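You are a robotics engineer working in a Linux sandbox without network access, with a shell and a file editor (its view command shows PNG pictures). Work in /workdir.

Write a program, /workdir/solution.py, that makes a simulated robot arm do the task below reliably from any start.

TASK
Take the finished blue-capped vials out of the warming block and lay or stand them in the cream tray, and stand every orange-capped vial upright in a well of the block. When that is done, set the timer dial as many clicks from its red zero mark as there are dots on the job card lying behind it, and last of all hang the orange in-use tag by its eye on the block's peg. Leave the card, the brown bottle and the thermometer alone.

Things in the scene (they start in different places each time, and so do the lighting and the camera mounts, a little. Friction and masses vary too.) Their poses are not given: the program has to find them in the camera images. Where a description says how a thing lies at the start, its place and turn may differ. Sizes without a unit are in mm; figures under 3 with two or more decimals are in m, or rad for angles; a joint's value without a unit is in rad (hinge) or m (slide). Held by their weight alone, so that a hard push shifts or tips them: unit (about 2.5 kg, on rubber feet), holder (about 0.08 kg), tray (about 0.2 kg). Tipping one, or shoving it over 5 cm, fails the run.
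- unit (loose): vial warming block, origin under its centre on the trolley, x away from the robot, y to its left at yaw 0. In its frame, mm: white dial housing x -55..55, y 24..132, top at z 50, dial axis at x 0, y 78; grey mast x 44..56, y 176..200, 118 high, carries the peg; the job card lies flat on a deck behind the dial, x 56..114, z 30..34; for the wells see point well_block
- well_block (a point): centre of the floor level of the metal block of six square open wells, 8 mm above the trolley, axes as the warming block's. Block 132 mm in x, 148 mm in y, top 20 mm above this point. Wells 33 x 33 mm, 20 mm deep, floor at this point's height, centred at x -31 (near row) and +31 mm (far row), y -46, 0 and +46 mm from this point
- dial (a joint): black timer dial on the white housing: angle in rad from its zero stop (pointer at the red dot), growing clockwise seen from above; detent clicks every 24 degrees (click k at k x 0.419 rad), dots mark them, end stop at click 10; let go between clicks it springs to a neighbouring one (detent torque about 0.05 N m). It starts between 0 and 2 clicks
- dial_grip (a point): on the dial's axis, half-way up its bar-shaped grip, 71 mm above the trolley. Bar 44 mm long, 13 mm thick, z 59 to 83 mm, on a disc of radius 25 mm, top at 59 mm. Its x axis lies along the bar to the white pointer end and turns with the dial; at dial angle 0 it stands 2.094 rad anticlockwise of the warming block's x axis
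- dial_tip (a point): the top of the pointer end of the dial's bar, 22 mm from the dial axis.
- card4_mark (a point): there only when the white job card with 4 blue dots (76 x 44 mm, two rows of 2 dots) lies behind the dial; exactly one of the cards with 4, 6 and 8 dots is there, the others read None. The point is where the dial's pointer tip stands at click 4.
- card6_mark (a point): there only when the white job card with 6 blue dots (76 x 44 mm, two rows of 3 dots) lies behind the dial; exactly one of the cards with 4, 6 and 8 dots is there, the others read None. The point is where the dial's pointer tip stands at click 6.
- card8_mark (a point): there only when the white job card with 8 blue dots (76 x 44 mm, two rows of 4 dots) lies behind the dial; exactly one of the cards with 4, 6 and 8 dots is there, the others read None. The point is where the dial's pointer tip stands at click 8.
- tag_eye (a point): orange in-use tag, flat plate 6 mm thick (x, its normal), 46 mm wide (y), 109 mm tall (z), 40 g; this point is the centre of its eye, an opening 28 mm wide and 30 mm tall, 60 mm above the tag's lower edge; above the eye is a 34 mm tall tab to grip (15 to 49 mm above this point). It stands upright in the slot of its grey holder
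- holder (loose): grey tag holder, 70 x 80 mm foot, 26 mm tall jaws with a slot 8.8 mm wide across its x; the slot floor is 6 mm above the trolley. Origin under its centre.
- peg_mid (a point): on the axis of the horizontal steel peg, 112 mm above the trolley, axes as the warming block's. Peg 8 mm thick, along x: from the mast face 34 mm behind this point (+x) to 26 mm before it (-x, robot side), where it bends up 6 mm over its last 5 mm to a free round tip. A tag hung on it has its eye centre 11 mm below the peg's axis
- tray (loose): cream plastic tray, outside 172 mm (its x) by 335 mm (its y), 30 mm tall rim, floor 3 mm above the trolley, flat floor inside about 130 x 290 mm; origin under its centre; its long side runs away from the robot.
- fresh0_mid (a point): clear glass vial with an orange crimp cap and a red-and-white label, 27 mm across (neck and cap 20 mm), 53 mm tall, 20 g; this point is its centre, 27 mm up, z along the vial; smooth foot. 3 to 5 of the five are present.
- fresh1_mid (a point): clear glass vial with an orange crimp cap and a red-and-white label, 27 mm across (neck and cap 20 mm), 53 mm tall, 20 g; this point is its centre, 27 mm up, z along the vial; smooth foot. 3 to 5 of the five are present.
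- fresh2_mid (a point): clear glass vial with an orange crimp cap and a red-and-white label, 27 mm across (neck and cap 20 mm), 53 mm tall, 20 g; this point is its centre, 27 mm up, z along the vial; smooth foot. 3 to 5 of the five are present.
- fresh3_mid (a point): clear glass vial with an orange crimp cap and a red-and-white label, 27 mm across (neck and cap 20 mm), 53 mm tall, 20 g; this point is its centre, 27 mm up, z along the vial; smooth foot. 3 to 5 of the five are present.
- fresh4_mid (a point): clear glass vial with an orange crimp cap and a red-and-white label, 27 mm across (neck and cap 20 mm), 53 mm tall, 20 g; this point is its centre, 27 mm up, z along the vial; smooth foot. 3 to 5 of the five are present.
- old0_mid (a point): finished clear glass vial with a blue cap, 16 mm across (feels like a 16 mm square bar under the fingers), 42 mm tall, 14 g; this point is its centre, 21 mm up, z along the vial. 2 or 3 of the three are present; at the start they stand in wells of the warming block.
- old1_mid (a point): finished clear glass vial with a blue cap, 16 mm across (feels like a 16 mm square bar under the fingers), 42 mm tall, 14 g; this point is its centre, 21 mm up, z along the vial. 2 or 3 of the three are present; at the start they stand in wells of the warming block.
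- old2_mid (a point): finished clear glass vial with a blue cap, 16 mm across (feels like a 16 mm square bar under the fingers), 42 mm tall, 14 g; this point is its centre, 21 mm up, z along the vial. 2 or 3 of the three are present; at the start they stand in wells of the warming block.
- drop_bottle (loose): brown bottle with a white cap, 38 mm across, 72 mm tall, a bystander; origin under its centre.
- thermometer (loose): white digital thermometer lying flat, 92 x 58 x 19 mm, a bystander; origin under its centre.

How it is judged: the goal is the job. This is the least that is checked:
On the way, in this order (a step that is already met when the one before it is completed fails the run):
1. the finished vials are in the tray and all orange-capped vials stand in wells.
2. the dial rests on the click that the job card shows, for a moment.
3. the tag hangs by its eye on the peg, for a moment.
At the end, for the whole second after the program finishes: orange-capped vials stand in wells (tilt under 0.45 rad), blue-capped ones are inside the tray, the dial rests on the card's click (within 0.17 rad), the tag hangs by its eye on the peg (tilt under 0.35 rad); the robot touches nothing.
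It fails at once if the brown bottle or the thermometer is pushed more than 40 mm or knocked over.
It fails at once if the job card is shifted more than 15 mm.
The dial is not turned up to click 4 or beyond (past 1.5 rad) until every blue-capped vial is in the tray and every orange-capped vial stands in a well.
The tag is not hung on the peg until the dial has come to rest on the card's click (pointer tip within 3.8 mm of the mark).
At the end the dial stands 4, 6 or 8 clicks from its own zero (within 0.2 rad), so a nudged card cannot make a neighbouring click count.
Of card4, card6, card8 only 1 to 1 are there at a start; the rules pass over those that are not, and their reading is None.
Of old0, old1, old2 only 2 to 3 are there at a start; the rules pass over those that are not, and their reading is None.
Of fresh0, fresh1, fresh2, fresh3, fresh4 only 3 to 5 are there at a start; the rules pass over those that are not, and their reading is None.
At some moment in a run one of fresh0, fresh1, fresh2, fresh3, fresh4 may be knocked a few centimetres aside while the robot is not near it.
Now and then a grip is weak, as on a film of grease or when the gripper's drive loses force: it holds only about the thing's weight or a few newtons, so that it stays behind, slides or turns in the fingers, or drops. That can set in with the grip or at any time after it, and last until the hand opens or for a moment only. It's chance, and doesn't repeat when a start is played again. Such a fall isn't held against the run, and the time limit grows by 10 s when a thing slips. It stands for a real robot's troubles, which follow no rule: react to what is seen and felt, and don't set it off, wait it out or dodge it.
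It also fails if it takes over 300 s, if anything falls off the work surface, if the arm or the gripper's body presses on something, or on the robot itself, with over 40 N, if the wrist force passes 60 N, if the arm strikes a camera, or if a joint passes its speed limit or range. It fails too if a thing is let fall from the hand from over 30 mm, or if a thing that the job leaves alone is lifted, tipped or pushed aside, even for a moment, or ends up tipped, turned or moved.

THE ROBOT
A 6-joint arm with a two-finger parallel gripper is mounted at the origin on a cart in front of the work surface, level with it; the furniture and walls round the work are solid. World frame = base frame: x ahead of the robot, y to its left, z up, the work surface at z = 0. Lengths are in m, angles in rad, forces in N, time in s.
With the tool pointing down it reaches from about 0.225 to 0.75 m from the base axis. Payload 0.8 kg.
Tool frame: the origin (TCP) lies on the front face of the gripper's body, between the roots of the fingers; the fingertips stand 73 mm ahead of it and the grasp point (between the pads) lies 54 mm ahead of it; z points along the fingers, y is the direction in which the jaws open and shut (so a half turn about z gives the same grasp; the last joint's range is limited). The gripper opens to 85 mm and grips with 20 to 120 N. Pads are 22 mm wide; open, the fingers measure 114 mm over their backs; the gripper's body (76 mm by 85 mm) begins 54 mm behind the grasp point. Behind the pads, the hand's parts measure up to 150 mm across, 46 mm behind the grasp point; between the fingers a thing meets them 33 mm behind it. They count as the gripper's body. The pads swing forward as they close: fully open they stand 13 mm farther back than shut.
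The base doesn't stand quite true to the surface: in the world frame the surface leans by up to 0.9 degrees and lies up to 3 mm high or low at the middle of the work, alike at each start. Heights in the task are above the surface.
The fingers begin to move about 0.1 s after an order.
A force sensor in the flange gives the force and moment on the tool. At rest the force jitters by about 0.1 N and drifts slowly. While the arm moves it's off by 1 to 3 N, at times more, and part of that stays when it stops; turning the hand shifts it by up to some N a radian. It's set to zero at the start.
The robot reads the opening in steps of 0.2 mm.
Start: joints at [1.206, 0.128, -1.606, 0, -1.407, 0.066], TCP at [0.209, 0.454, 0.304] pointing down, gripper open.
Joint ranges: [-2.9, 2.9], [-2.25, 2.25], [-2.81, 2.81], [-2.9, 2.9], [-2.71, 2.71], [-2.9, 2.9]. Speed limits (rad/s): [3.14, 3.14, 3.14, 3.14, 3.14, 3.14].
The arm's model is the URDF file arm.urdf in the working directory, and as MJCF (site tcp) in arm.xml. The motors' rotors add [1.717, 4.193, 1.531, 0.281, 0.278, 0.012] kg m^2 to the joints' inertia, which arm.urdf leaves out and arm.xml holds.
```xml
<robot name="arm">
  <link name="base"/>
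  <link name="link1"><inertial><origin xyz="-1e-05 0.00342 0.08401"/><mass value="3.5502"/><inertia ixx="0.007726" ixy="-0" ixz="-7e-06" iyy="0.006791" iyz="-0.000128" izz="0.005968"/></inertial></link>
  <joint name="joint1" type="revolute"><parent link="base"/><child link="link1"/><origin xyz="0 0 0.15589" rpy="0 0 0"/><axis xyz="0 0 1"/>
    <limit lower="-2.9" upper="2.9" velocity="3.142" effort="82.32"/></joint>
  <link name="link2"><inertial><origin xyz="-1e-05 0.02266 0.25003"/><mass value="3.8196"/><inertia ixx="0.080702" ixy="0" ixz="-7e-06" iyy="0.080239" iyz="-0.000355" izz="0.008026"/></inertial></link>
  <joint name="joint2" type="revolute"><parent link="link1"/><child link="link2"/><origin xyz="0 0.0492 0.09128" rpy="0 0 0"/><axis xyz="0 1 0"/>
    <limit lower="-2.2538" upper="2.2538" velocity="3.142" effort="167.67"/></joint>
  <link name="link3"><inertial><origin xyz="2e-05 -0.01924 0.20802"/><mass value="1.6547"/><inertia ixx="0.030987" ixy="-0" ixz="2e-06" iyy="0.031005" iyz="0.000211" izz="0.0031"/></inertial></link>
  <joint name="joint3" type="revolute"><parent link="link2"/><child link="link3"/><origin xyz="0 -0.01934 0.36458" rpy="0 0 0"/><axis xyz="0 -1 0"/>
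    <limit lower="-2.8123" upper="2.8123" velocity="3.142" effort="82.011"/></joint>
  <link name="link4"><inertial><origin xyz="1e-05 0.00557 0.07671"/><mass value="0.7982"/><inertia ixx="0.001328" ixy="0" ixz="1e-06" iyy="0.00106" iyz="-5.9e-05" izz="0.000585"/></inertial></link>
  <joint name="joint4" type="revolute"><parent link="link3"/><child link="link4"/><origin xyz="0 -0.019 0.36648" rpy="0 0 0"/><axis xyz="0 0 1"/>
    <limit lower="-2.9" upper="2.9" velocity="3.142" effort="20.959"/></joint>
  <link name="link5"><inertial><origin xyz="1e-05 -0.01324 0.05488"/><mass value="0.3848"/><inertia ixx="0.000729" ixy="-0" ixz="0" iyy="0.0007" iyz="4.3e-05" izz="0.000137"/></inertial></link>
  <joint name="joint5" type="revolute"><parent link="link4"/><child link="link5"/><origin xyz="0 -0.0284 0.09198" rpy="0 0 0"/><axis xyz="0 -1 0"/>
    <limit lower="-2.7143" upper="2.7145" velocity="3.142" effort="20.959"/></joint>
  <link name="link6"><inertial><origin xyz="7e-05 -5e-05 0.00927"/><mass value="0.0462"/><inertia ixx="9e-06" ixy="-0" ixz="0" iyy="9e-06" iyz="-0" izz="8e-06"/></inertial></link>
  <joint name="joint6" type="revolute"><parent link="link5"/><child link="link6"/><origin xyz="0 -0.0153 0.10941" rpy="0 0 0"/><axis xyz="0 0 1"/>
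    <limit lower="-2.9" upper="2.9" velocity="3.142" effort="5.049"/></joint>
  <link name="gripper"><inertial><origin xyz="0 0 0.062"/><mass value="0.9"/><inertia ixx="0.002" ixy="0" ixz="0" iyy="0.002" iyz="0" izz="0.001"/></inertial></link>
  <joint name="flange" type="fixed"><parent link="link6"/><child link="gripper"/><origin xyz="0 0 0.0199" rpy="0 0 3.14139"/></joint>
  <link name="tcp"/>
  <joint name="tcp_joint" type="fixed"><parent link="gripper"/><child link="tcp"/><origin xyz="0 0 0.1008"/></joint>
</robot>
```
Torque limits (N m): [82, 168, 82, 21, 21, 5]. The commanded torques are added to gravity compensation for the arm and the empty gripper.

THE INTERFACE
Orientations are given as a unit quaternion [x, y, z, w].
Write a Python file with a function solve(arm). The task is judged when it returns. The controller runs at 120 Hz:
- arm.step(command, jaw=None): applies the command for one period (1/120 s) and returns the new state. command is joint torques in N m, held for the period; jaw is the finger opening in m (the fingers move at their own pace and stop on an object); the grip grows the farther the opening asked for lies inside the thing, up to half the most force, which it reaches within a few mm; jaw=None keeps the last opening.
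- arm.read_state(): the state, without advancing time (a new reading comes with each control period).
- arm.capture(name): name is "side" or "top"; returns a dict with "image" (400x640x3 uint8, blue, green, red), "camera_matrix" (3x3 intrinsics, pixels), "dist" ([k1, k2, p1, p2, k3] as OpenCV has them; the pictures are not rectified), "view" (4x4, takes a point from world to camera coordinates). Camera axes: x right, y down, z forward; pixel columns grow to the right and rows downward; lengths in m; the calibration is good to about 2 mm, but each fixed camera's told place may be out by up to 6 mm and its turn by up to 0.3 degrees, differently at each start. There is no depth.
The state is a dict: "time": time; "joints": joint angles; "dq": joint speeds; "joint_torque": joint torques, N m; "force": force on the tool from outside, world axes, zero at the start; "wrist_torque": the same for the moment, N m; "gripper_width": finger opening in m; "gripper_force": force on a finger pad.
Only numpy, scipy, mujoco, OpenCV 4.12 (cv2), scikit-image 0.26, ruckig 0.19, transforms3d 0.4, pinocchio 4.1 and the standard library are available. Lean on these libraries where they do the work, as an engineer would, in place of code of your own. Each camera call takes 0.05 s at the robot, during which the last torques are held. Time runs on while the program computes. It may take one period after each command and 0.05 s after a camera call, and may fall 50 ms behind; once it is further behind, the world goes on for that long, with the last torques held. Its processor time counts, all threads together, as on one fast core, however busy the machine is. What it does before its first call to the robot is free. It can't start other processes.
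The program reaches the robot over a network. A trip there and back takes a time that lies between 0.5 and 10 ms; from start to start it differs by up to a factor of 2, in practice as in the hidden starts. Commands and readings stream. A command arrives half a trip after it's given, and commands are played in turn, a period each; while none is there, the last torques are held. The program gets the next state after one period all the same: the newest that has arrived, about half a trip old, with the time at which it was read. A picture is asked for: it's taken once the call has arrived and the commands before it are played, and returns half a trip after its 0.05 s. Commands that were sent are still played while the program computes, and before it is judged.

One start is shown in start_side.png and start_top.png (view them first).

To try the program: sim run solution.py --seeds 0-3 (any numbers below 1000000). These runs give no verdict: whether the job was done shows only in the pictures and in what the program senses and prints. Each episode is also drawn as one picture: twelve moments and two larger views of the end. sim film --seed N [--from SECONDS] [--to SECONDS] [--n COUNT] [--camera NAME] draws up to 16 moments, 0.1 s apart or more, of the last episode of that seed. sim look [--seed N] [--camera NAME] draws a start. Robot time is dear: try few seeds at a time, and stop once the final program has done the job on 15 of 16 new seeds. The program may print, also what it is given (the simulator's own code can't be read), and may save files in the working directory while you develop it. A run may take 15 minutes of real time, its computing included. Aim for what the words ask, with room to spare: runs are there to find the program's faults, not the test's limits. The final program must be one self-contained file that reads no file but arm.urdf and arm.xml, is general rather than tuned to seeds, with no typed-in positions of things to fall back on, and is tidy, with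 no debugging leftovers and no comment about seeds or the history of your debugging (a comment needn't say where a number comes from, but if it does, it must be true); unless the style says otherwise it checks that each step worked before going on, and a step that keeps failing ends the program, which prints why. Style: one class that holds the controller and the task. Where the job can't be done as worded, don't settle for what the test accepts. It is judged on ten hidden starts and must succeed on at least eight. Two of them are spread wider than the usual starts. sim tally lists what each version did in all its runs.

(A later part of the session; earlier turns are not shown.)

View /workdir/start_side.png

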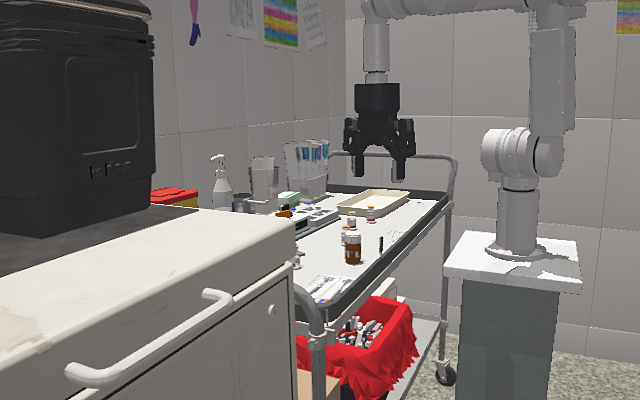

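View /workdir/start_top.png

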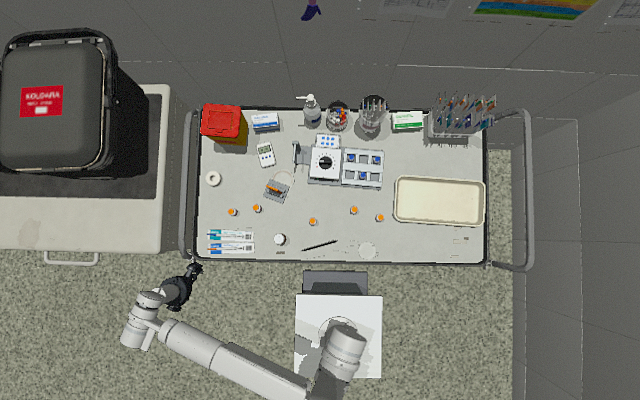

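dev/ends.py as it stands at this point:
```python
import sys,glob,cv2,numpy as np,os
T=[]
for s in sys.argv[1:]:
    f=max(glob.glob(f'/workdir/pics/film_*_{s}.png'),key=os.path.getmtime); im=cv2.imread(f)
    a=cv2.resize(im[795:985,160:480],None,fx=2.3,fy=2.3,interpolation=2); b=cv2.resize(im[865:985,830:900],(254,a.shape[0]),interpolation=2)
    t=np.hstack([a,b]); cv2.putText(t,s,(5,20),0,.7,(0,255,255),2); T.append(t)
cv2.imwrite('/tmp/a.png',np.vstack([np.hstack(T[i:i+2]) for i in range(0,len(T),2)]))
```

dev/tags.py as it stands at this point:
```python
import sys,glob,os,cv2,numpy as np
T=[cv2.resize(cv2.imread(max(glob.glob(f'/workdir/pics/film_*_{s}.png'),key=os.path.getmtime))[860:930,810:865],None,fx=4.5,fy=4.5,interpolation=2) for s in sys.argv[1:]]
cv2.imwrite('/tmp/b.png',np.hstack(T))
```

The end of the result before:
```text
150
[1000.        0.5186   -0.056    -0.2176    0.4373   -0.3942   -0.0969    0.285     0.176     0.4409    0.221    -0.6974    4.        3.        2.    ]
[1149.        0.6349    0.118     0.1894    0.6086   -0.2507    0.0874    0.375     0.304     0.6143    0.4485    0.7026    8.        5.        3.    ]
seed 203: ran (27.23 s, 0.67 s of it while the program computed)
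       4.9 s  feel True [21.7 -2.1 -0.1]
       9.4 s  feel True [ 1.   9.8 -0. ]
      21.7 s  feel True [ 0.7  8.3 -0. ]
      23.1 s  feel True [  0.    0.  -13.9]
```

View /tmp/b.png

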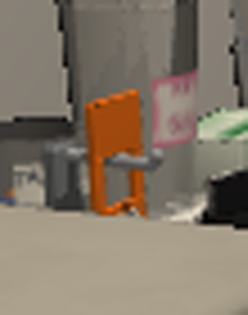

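```bash
cd /workdir; md5sum solution.py; sim run solution.py --seeds 300-303 | tee dev/f1.txt | grep -v "to go: standing\|drawn"; sim run solution.py --seeds 304-307 | tee dev/f2.txt | grep -v "to go: standing\|drawn"; python dev/ends.py $(seq 300 307); python dev/tags.py $(seq 300 307)
```

View /tmp/a.png

View /tmp/b.png

```text
2f93b9439068dd5bb2b16218771ba722  solution.py
seed 300: ran (121.64 s, 0.41 s of it while the program computed)
  peaks (forces smoothed over 0.04 s; joint_speed as a share of its limit): {'wrist_N': 12.05, 'joint_speed': 0.58}
  printed:
       0.1 s  2 old and 5 fresh vials, 6 dots on the card
       9.8 s  the camera was off by [2.3 1.7] mm
      99.7 s  turning the dial from click 0 to 6
     107.4 s  fetching the standing tag at [538. 285.   6.] mm
     120.1 s  done: vials swapped, dial set, tag on the peg
seed 301: ran (125.4 s, 0.36 s of it while the program computed)
  peaks (forces smoothed over 0.04 s; joint_speed as a share of its limit): {'wrist_N': 10.83, 'joint_speed': 0.58}
  printed:
       0.1 s  2 old and 5 fresh vials, 4 dots on the card
      10.5 s  the camera was off by [3.9 8.2] mm
     103.3 s  turning the dial from click 0 to 4
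     110.5 s  fetching the standing tag at [548. 322.   6.] mm
     123.9 s  done: vials swapped, dial set, tag on the peg
seed 302: ran (132.62 s, 0.53 s of it while the program computed)
  peaks (forces smoothed over 0.04 s; joint_speed as a share of its limit): {'wrist_N': 13.1, 'joint_speed': 0.58}
  printed:
       0.1 s  3 old and 5 fresh vials, 8 dots on the card
       9.4 s  the camera was off by [-7.9  2.9] mm
     110.2 s  turning the dial from click 1 to 8
     118.1 s  fetching the standing tag at [499. 356.   6.] mm
     131.0 s  done: vials swapped, dial set, tag on the peg
seed 303: ran (117.51 s, 0.41 s of it while the program computed)
  peaks (forces smoothed over 0.04 s; joint_speed as a share of its limit): {'wrist_N': 9.96, 'joint_speed': 0.58}
  printed:
       0.1 s  2 old and 4 fresh vials, 8 dots on the card
       9.2 s  the camera was off by [-7.8  1.4] mm
      52.0 s  that vial is not in its place yet
      94.6 s  turning the dial from click 2 to 8
     102.3 s  fetching the standing tag at [578. 357.   6.] mm
     116.0 s  done: vials swapped, dial set, tag on the peg
4 run
seed 304: ran (93.9 s, 0.43 s of it while the program computed)
  peaks (forces smoothed over 0.04 s; joint_speed as a share of its limit): {'wrist_N': 12.14, 'joint_speed': 0.58}
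  printed:
       0.1 s  2 old and 3 fresh vials, 6 dots on the card
       9.5 s  the camera was off by [ 3.2 -5.9] mm
      70.9 s  turning the dial from click 1 to 6
      79.3 s  fetching the standing tag at [552. 289.   6.] mm
      92.4 s  done: vials swapped, dial set, tag on the peg
seed 305: ran (131.84 s, 0.44 s of it while the program computed)
  peaks (forces smoothed over 0.04 s; joint_speed as a share of its limit): {'wrist_N': 11.87, 'joint_speed': 0.57}
  printed:
       0.1 s  3 old and 5 fresh vials, 4 dots on the card
       9.3 s  the camera was off by [-0.7 -5.7] mm
     109.9 s  turning the dial from click 1 to 4
     116.9 s  fetching the standing tag at [539. 358.   6.] mm
     130.3 s  done: vials swapped, dial set, tag on the peg
seed 306: ran (115.99 s, 0.31 s of it while the program computed)
  peaks (forces smoothed over 0.04 s; joint_speed as a share of its limit): {'wrist_N': 10.54, 'joint_speed': 0.58}
  printed:
       0.1 s  2 old and 4 fresh vials, 4 dots on the card
       9.3 s  the camera was off by [-1.8 -1.5] mm
      14.5 s  poor grasp: 16.4 mm for 16 mm, with 1 N
      16.7 s  that vial is not in its place yet
      66.4 s  poor grasp: 19.1 mm for 20 mm, with 1 N
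      68.5 s  that vial is not in its place yet
      93.7 s  turning the dial from click 0 to 4
     100.8 s  fetching the standing tag at [577. 378.   6.] mm
     114.5 s  done: vials swapped, dial set, tag on the peg
seed 307: ran (131.35 s, 0.38 s of it while the program computed)
  peaks (forces smoothed over 0.04 s; joint_speed as a share of its limit): {'wrist_N': 11.14, 'joint_speed': 0.58}
  printed:
       0.1 s  3 old and 5 fresh vials, 8 dots on the card
       9.0 s  the camera was off by [-2.2 -7.5] mm
     108.2 s  turning the dial from click 2 to 8
     116.0 s  fetching the standing tag at [590. 377.   6.] mm
     129.8 s  done: vials swapped, dial set, tag on the peg
4 run
```

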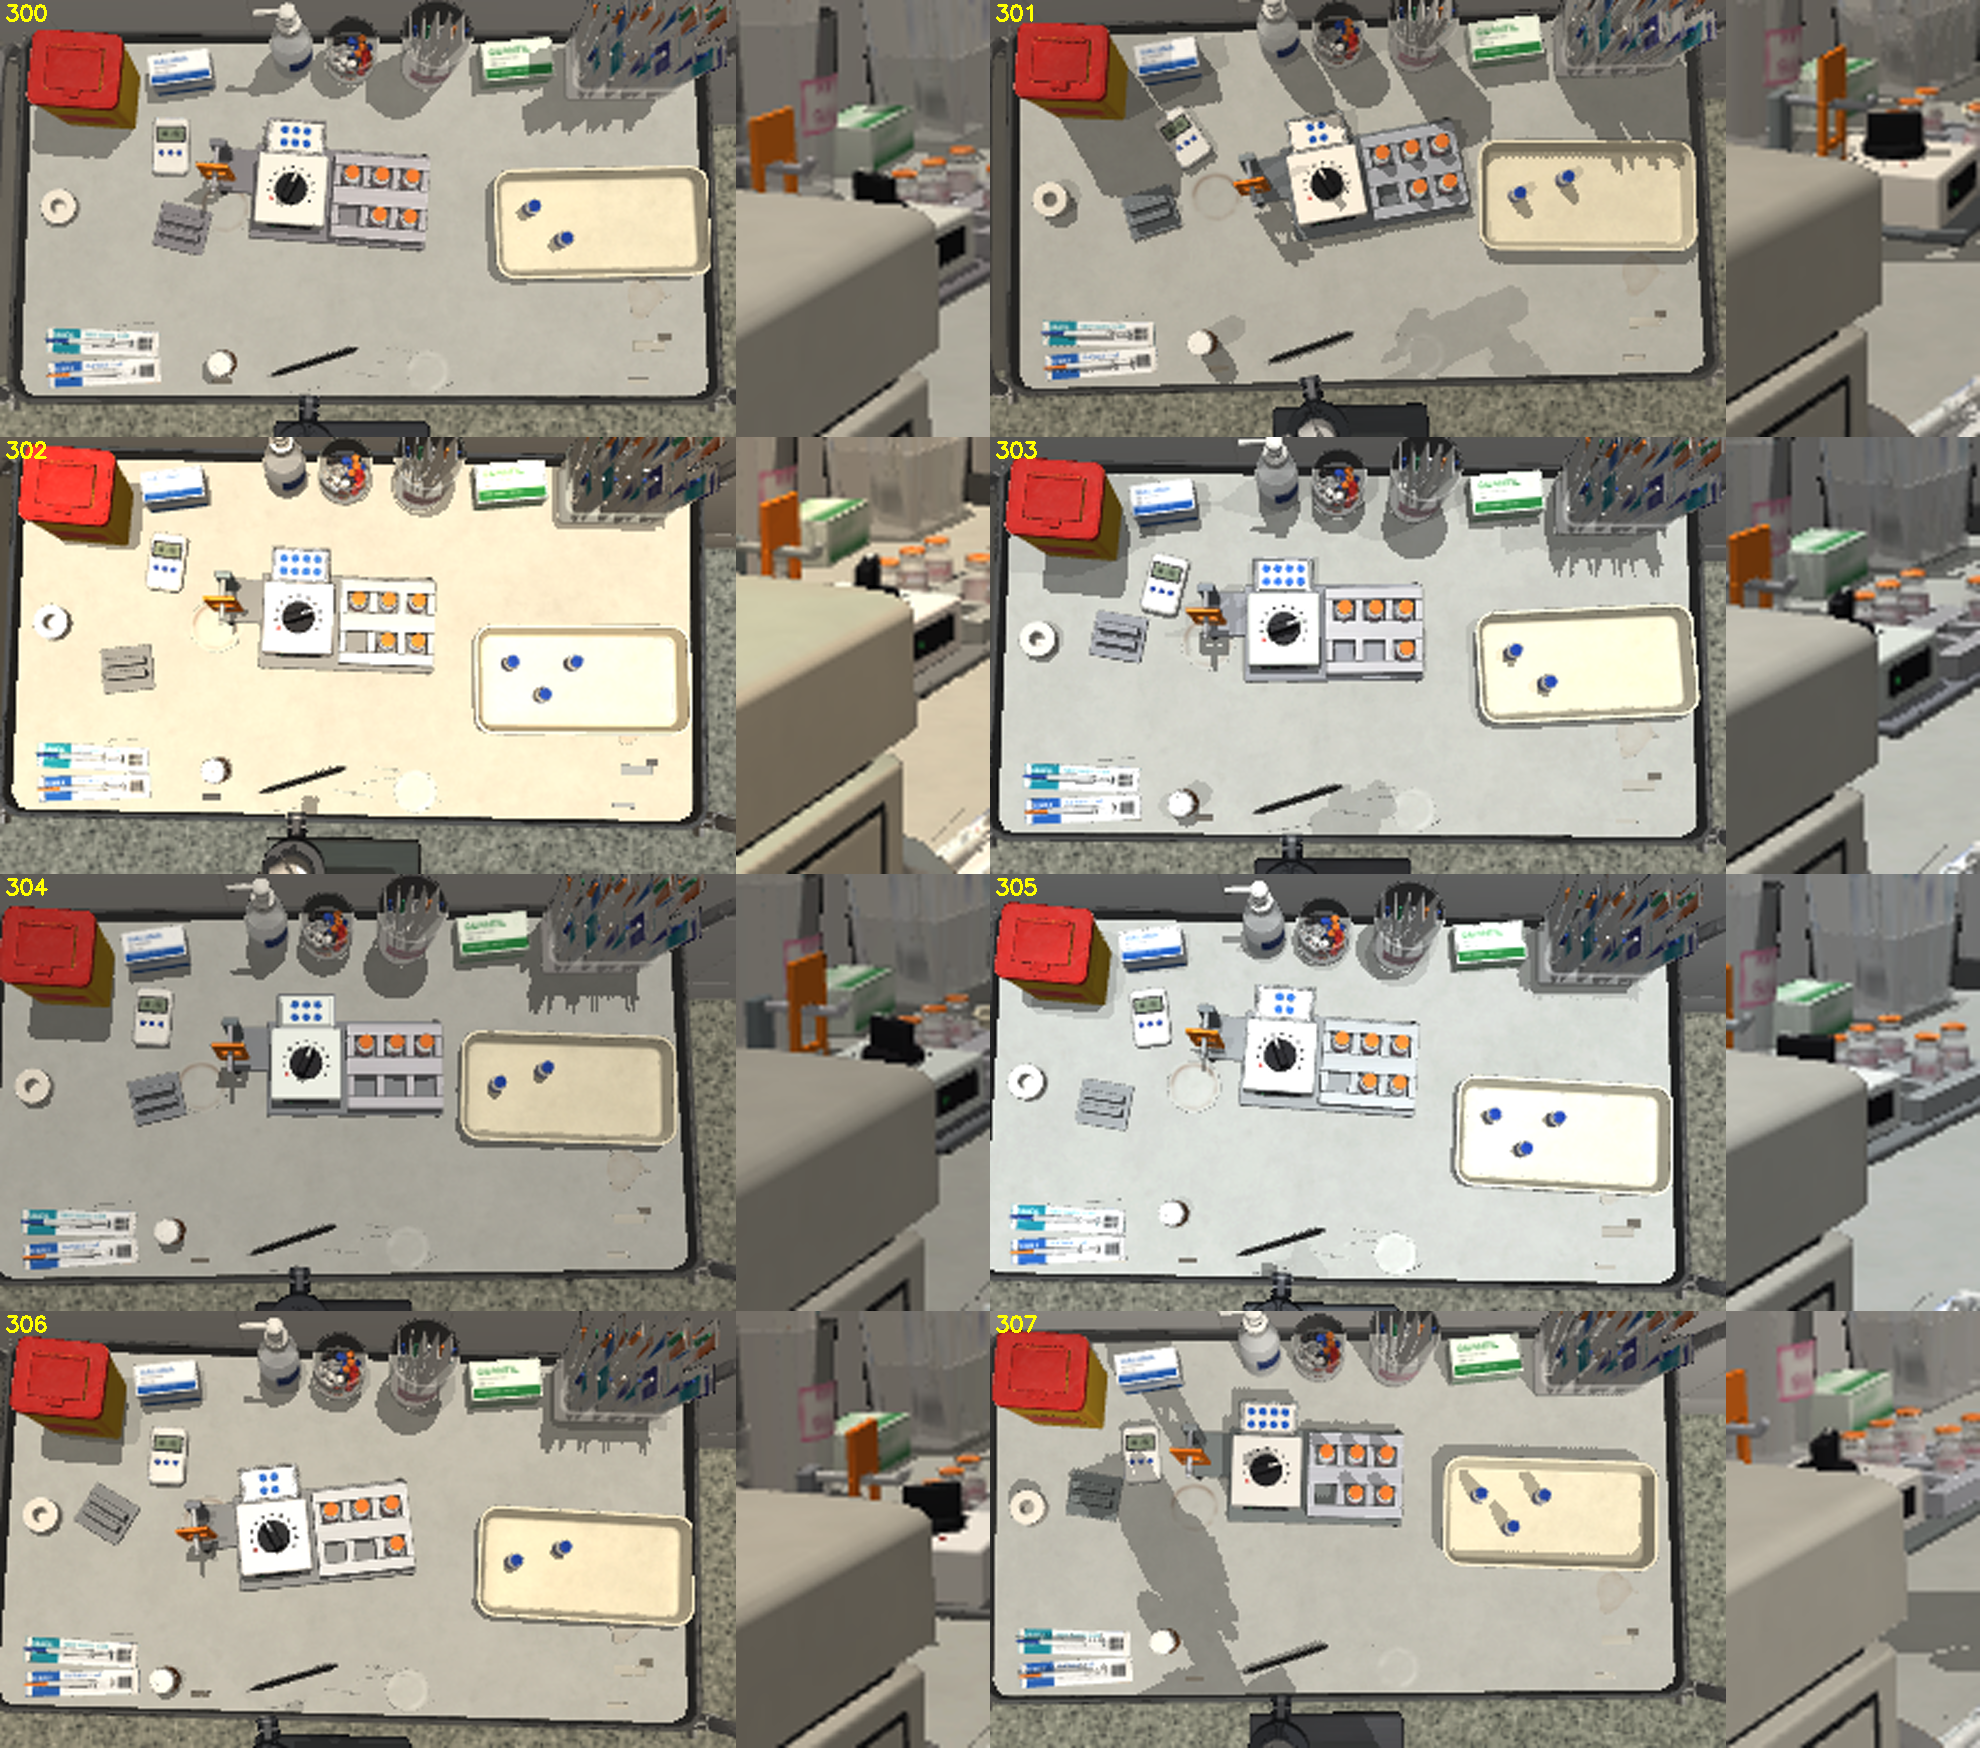

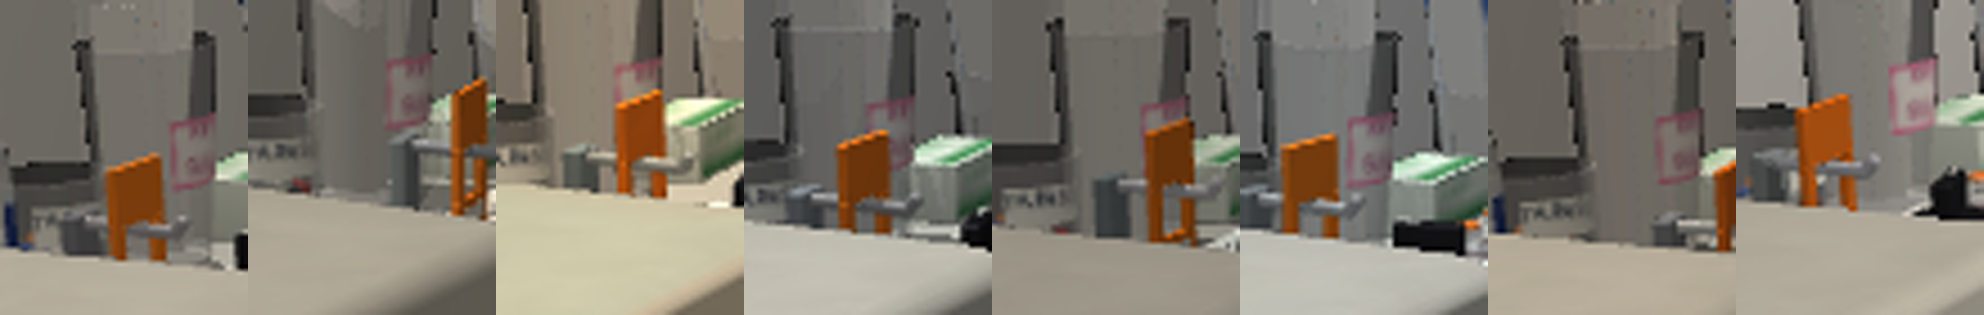

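```bash
cd /workdir; sim run solution.py --seeds 308-311 | tee dev/f3.txt | grep -v "to go: standing\|drawn"; sim run solution.py --seeds 312-315 | tee dev/f4.txt | grep -v "to go: standing\|drawn"; python dev/ends.py $(seq 308 315); python dev/tags.py $(seq 308 315)
```

View /tmp/a.png

View /tmp/b.png

```text
seed 308: ran (105.96 s, 0.43 s of it while the program computed)
  peaks (forces smoothed over 0.04 s; joint_speed as a share of its limit): {'wrist_N': 7.96, 'joint_speed': 0.58}
  printed:
       0.1 s  3 old and 3 fresh vials, 8 dots on the card
       9.9 s  the camera was off by [3.5 0.8] mm
      83.1 s  turning the dial from click 2 to 8
      90.8 s  fetching the standing tag at [528. 360.   6.] mm
     104.4 s  done: vials swapped, dial set, tag on the peg
seed 309: ran (121.74 s, 0.35 s of it while the program computed)
  peaks (forces smoothed over 0.04 s; joint_speed as a share of its limit): {'wrist_N': 11.67, 'joint_speed': 0.57}
  printed:
       0.1 s  2 old and 5 fresh vials, 4 dots on the card
       9.4 s  the camera was off by [-10.    4.1] mm
      99.0 s  turning the dial from click 2 to 4
     106.5 s  fetching the standing tag at [584. 379.   6.] mm
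     120.2 s  done: vials swapped, dial set, tag on the peg
seed 310: ran (92.46 s, 0.43 s of it while the program computed)
  peaks (forces smoothed over 0.04 s; joint_speed as a share of its limit): {'wrist_N': 9.65, 'joint_speed': 0.57}
  printed:
       0.1 s  2 old and 3 fresh vials, 4 dots on the card
       9.6 s  the camera was off by [-0.6 -0.3] mm
      69.9 s  turning the dial from click 1 to 4
      77.8 s  fetching the standing tag at [504. 297.   6.] mm
      90.9 s  done: vials swapped, dial set, tag on the peg
seed 311: ran (103.12 s, 0.36 s of it while the program computed)
  peaks (forces smoothed over 0.04 s; joint_speed as a share of its limit): {'wrist_N': 11.95, 'joint_speed': 0.57}
  printed:
       0.1 s  3 old and 3 fresh vials, 4 dots on the card
       9.0 s  the camera was off by [-7.2 -3.1] mm
      80.6 s  turning the dial from click 2 to 4
      88.0 s  fetching the standing tag at [587. 359.   6.] mm
     101.7 s  done: vials swapped, dial set, tag on the peg
4 run
seed 312: ran (104.52 s, 0.38 s of it while the program computed)
  peaks (forces smoothed over 0.04 s; joint_speed as a share of its limit): {'wrist_N': 11.38, 'joint_speed': 0.58}
  printed:
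       0.1 s  3 old and 3 fresh vials, 8 dots on the card
      10.2 s  the camera was off by [6.3 3.1] mm
      81.9 s  turning the dial from click 2 to 8
      89.7 s  fetching the standing tag at [552. 227.   6.] mm
     103.0 s  done: vials swapped, dial set, tag on the peg
seed 313: ran (131.17 s, 0.47 s of it while the program computed)
  peaks (forces smoothed over 0.04 s; joint_speed as a share of its limit): {'wrist_N': 11.3, 'joint_speed': 0.58}
  printed:
       0.1 s  2 old and 5 fresh vials, 4 dots on the card
       8.9 s  the camera was off by [-2.7 -8.1] mm
      39.8 s  that vial is not in its place yet
     107.4 s  turning the dial from click 0 to 4
     115.8 s  fetching the standing tag at [570. 385.   6.] mm
     129.6 s  done: vials swapped, dial set, tag on the peg
seed 314: ran (123.48 s, 0.28 s of it while the program computed)
  peaks (forces smoothed over 0.04 s; joint_speed as a share of its limit): {'wrist_N': 10.24, 'joint_speed': 0.58}
  printed:
       0.1 s  2 old and 5 fresh vials, 6 dots on the card
       9.9 s  the camera was off by [2.4 1.3] mm
     100.8 s  turning the dial from click 2 to 6
     108.8 s  fetching the standing tag at [539. 263.   6.] mm
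     122.0 s  done: vials swapped, dial set, tag on the peg
seed 315: ran (131.12 s, 0.31 s of it while the program computed)
  peaks (forces smoothed over 0.04 s; joint_speed as a share of its limit): {'wrist_N': 11.69, 'joint_speed': 0.58}
  printed:
       0.1 s  3 old and 5 fresh vials, 6 dots on the card
      10.2 s  the camera was off by [4.9 4.8] mm
     109.5 s  turning the dial from click 2 to 6
     116.7 s  fetching the standing tag at [535. 299.   6.] mm
     129.7 s  done: vials swapped, dial set, tag on the peg
4 run
```

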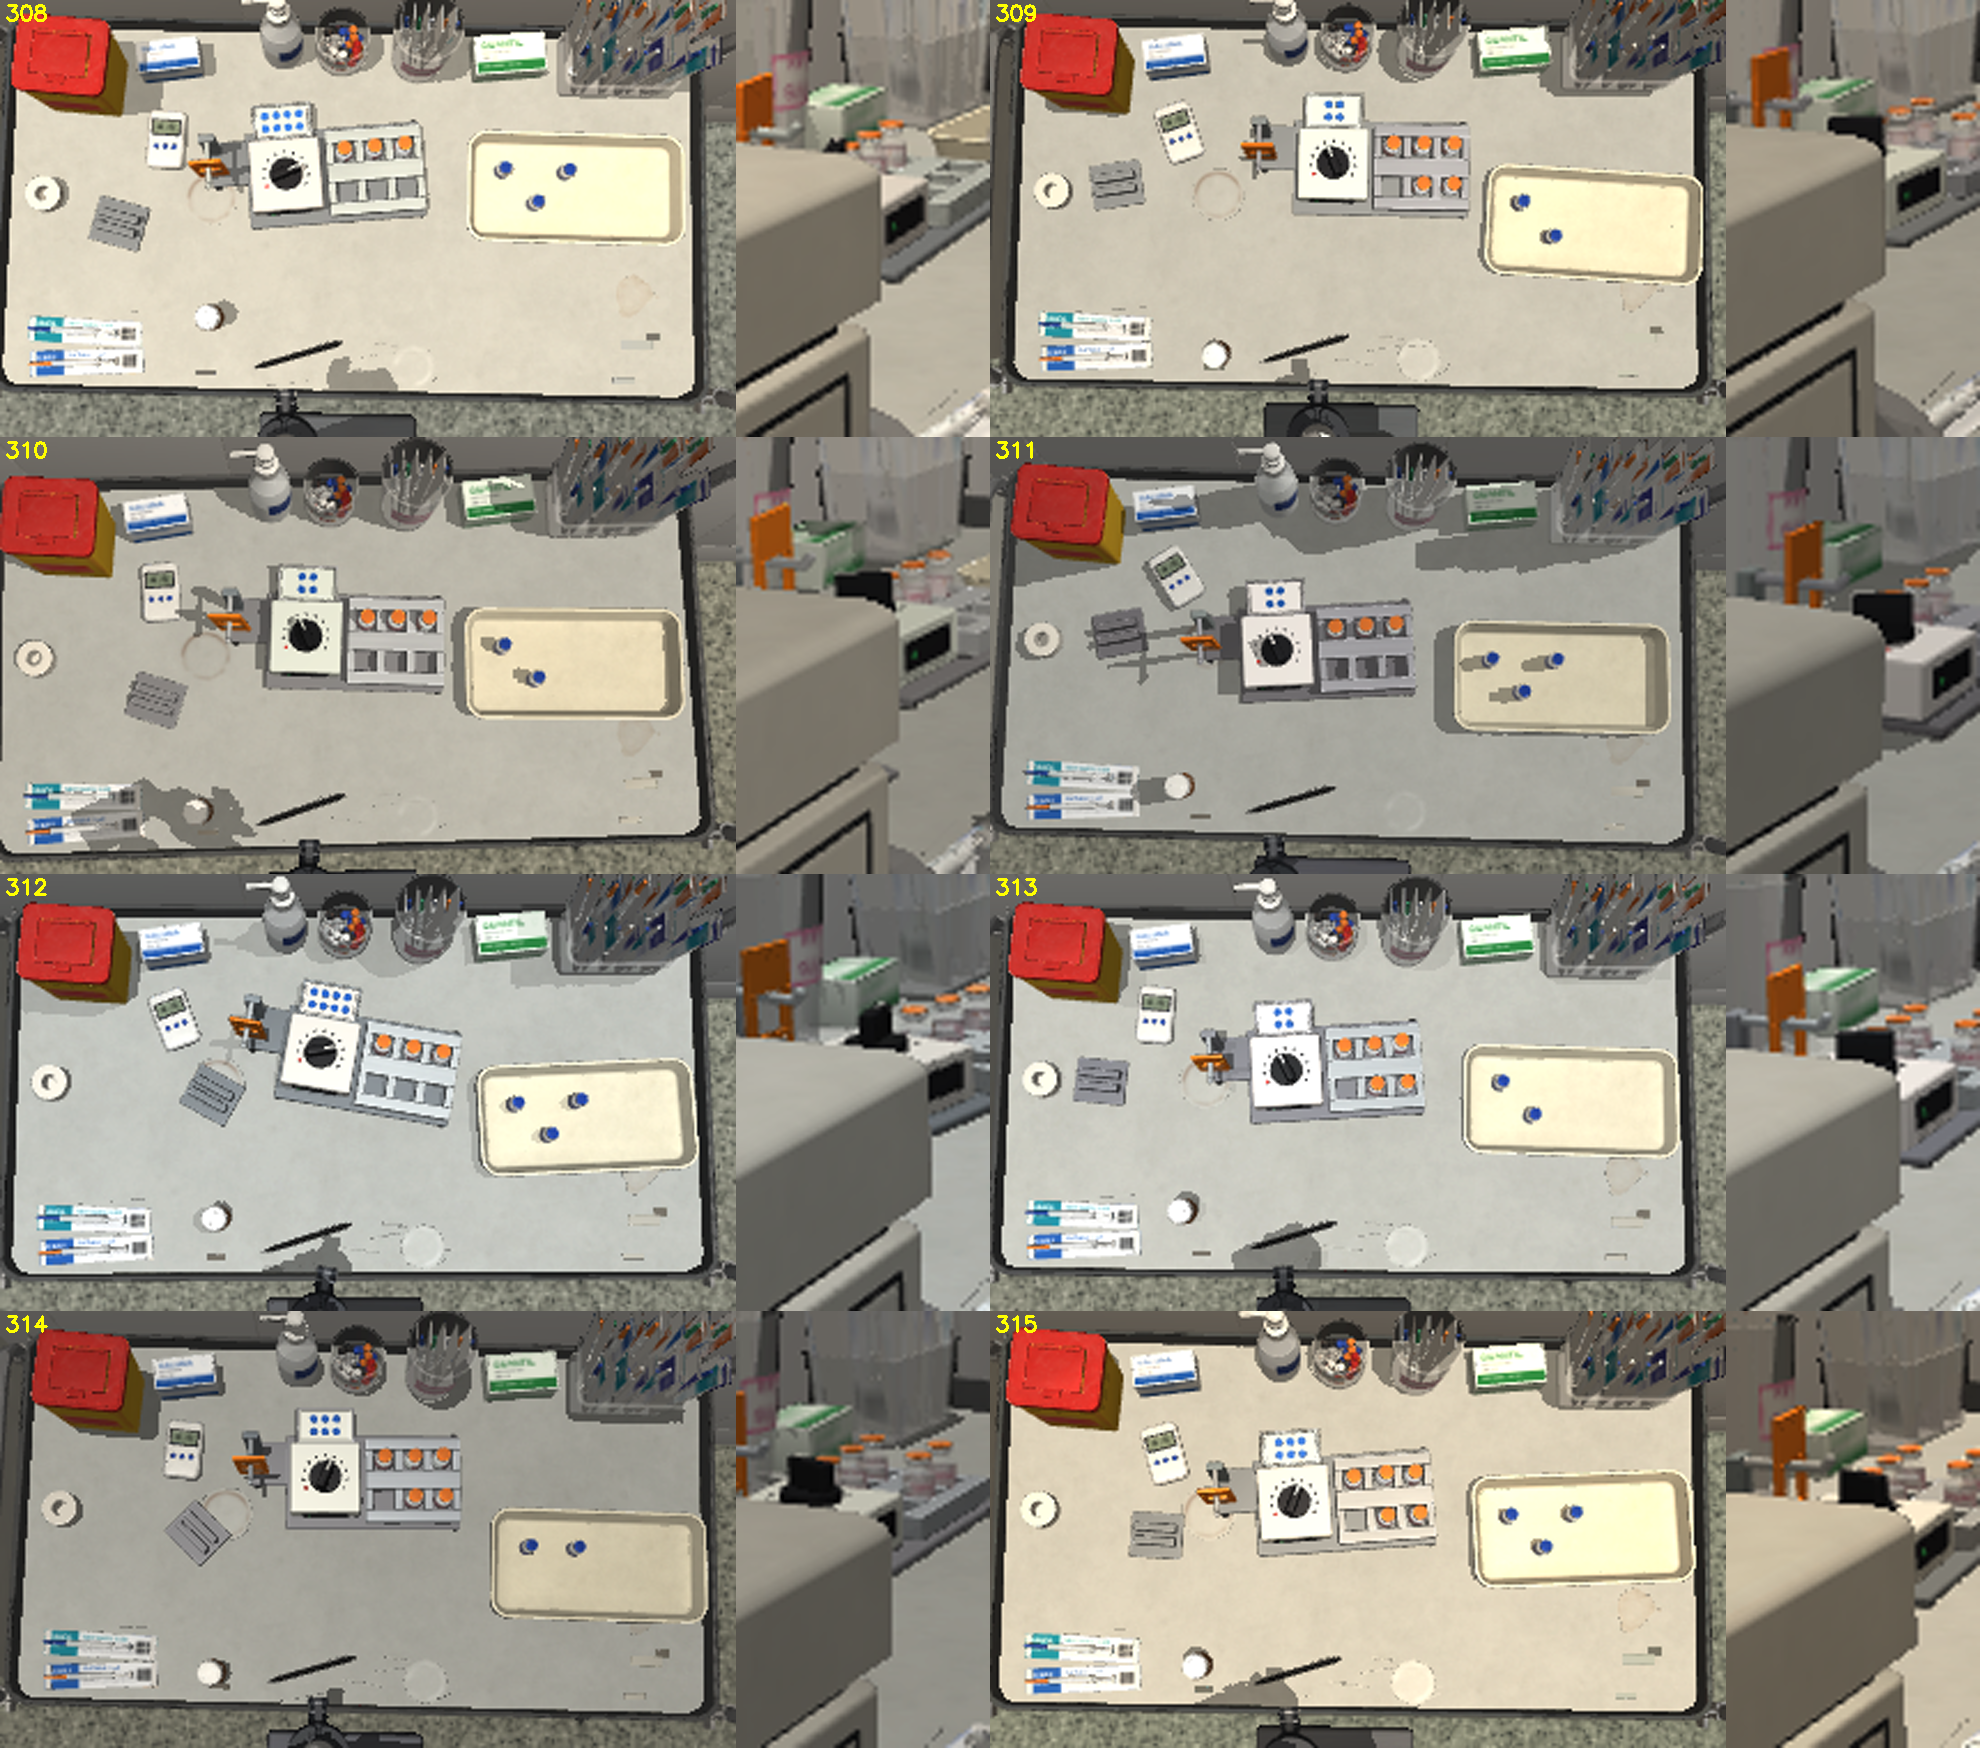

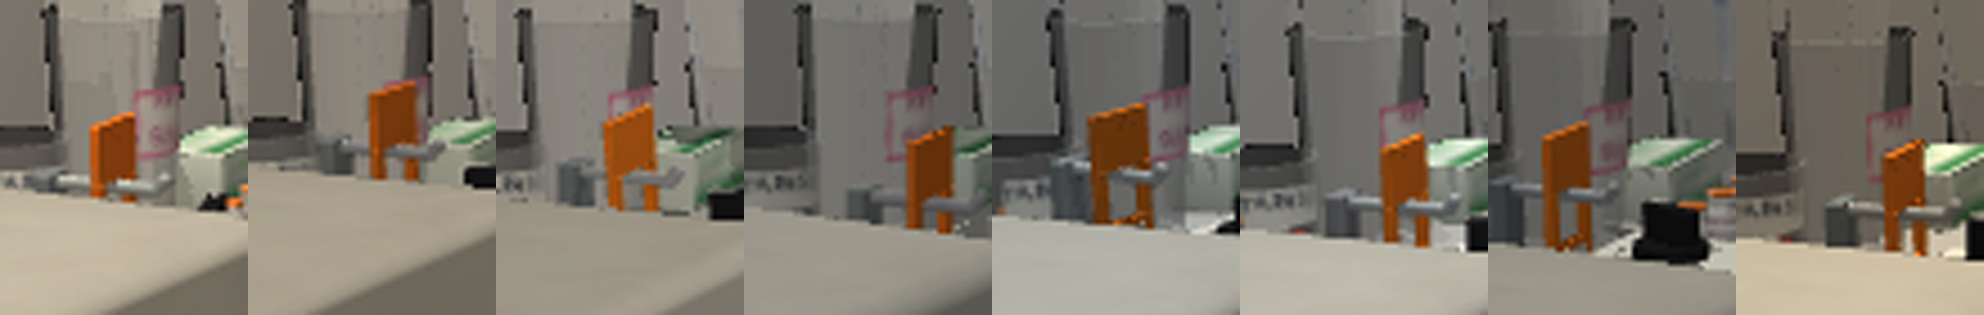

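```bash
cd /workdir; cat dev/f[1-4].txt | grep -B1 -A1 "not in its place"; python - <<'E'
import subprocess,re,cv2,numpy as np
txt=''.join(open(f'dev/f{i}.txt').read() for i in(1,2,3,4));T=[]
for s,t in re.findall(r'seed (\d+): ran \(([\d.]+)',txt):
    o=subprocess.run(f'sim film --seed {s} --from 0 --to {float(t)-.1} --n 2 --camera top',shell=True,capture_output=True,text=True).stdout
    im=cv2.imread(o.split()[-1]); w=im.shape[1]//(2 if im.shape[1]/im.shape[0]<3.5 else round(im.shape[1]/im.shape[0]*.75))
    a,b=im[:,:w],im[:,w:2*w]; h=a.shape[0]
    d=(255-np.clip(3*abs(a.astype(int)-b),0,255))*.7+b*.3
    d=cv2.resize(d[int(h*.26):int(h*.68),int(w*.28):int(w*.8)].astype('u1'),(495,300),interpolation=2);cv2.putText(d,s,(5,20),0,.6,(0,0,255),2);T.append(d)
print(im.shape);cv2.imwrite('/tmp/a.png',np.vstack([np.hstack(T[i:i+4]) for i in range(0,16,4)]))
E
md5sum solution.py; grep -n -i "dbg\|seed" solution.py; sim tally solution.py | tail -12
```

View /tmp/a.png

```text
      43.0 s  3 to go: standing fresh vial at [388. 164.   0.] mm
      52.0 s  that vial is not in its place yet
      52.0 s  3 to go: standing fresh vial at [388. 166.   0.] mm
--
      14.5 s  poor grasp: 16.4 mm for 16 mm, with 1 N
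      16.7 s  that vial is not in its place yet
      16.7 s  6 to go: standing old vial at [532. -30.   8.] mm
--
      66.4 s  poor grasp: 19.1 mm for 20 mm, with 1 N
      68.5 s  that vial is not in its place yet
      68.5 s  2 to go: standing fresh vial at [467. 215.   0.] mm
--
      30.2 s  5 to go: standing fresh vial at [431. -71.   0.] mm
      39.8 s  that vial is not in its place yet
      39.8 s  5 to go: standing fresh vial at [450. -74.   0.] mm
(450, 1200, 3)
2f93b9439068dd5bb2b16218771ba722  solution.py
605:                    seed = self.unproject(blob["centre"], z)
606:                    starts = [np.r_[(seed - along * direction(a))[:2], a] for a in np.arange(0, 2 * np.pi, 0.1)]
version 5, dev/run.py: 4 runs, on seeds 1-4; peak wrist force 13 N, highest fall 0 mm, largest shift of a thing to be left alone 0 mm
version 6, dev/run.py: 1 runs, on seeds 2; peak wrist force 11 N, highest fall 0 mm, largest shift of a thing to be left alone 0 mm
version 7, dev/run.py: 1 runs, on seeds 2; peak wrist force 11 N, highest fall 0 mm, largest shift of a thing to be left alone 0 mm
version 8, dev/run.py: 1 runs, on seeds 6; peak wrist force 7 N, highest fall 0 mm, largest shift of a thing to be left alone 1 mm
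version 9, dev/run.py: 1 runs, on seeds 6; peak wrist force 15 N, highest fall 0 mm, largest shift of a thing to be left alone 0 mm
version 10, dev/run.py: 1 runs, on seeds 9; peak wrist force 16 N, highest fall 18 mm, largest shift of a thing to be left alone 0 mm
version 11, dev/run.py: 1 runs, on seeds 9; peak wrist force 12 N, highest fall 29 mm, largest shift of a thing to be left alone 0 mm
version 12, dev/run.py: 1 runs, on seeds 2; peak wrist force 11 N, highest fall 8 mm, largest shift of a thing to be left alone 0 mm
version 13, solution.py: 4 runs, on seeds 100-103; peak wrist force 13 N, highest fall 0 mm, largest shift of a thing to be left alone 1 mm
version 14, solution.py: 4 runs, on seeds 200-203; peak wrist force 12 N, highest fall 0 mm, largest shift of a thing to be left alone 0 mm
version 15, dev/run.py: 1 runs, on seeds 203; peak wrist force 4 N, highest fall 0 mm, largest shift of a thing to be left alone 0 mm
version 16, solution.py as it stands: 16 runs, on seeds 300-315; peak wrist force 13 N, highest fall 0 mm, largest shift of a thing to be left alone 1 mm
```

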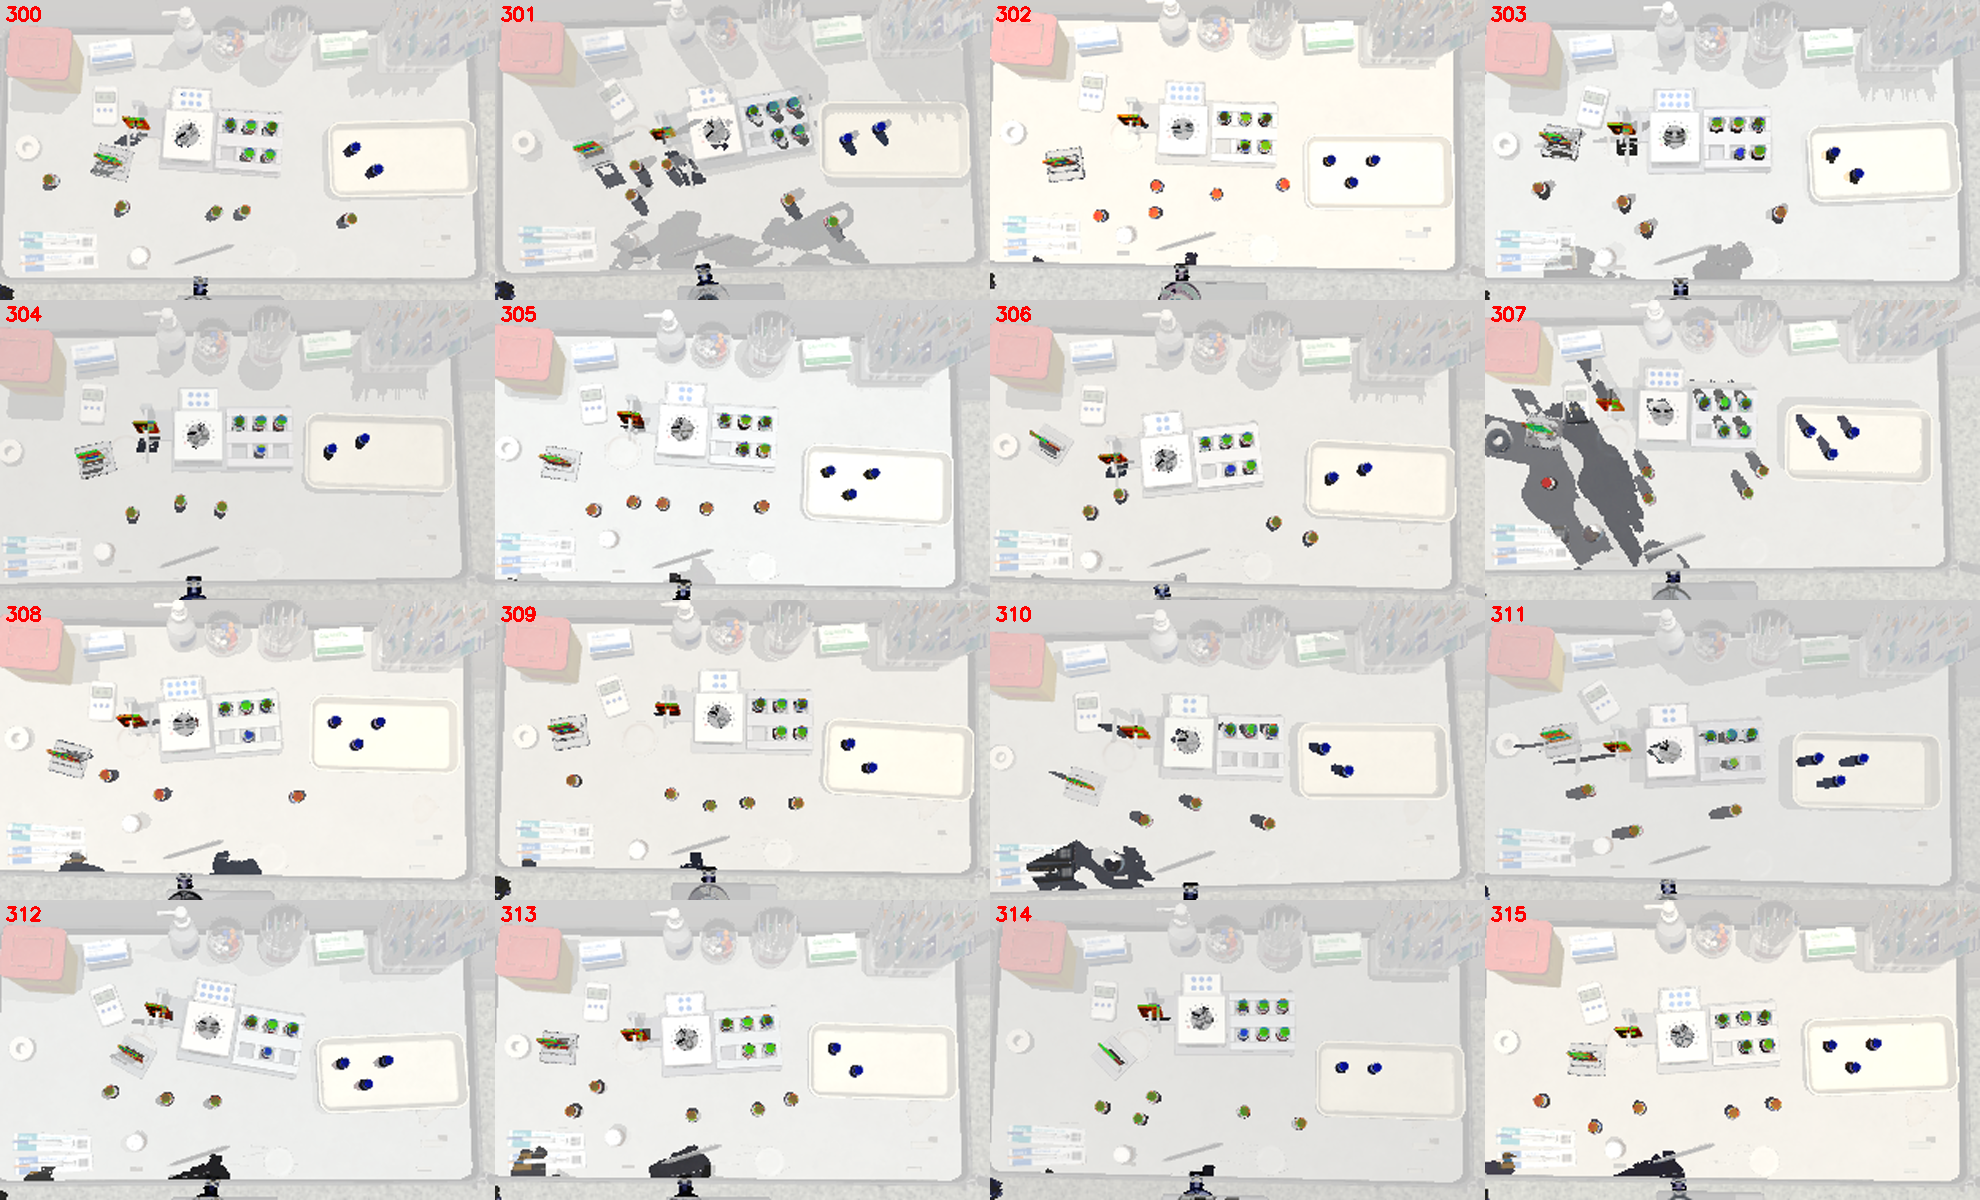

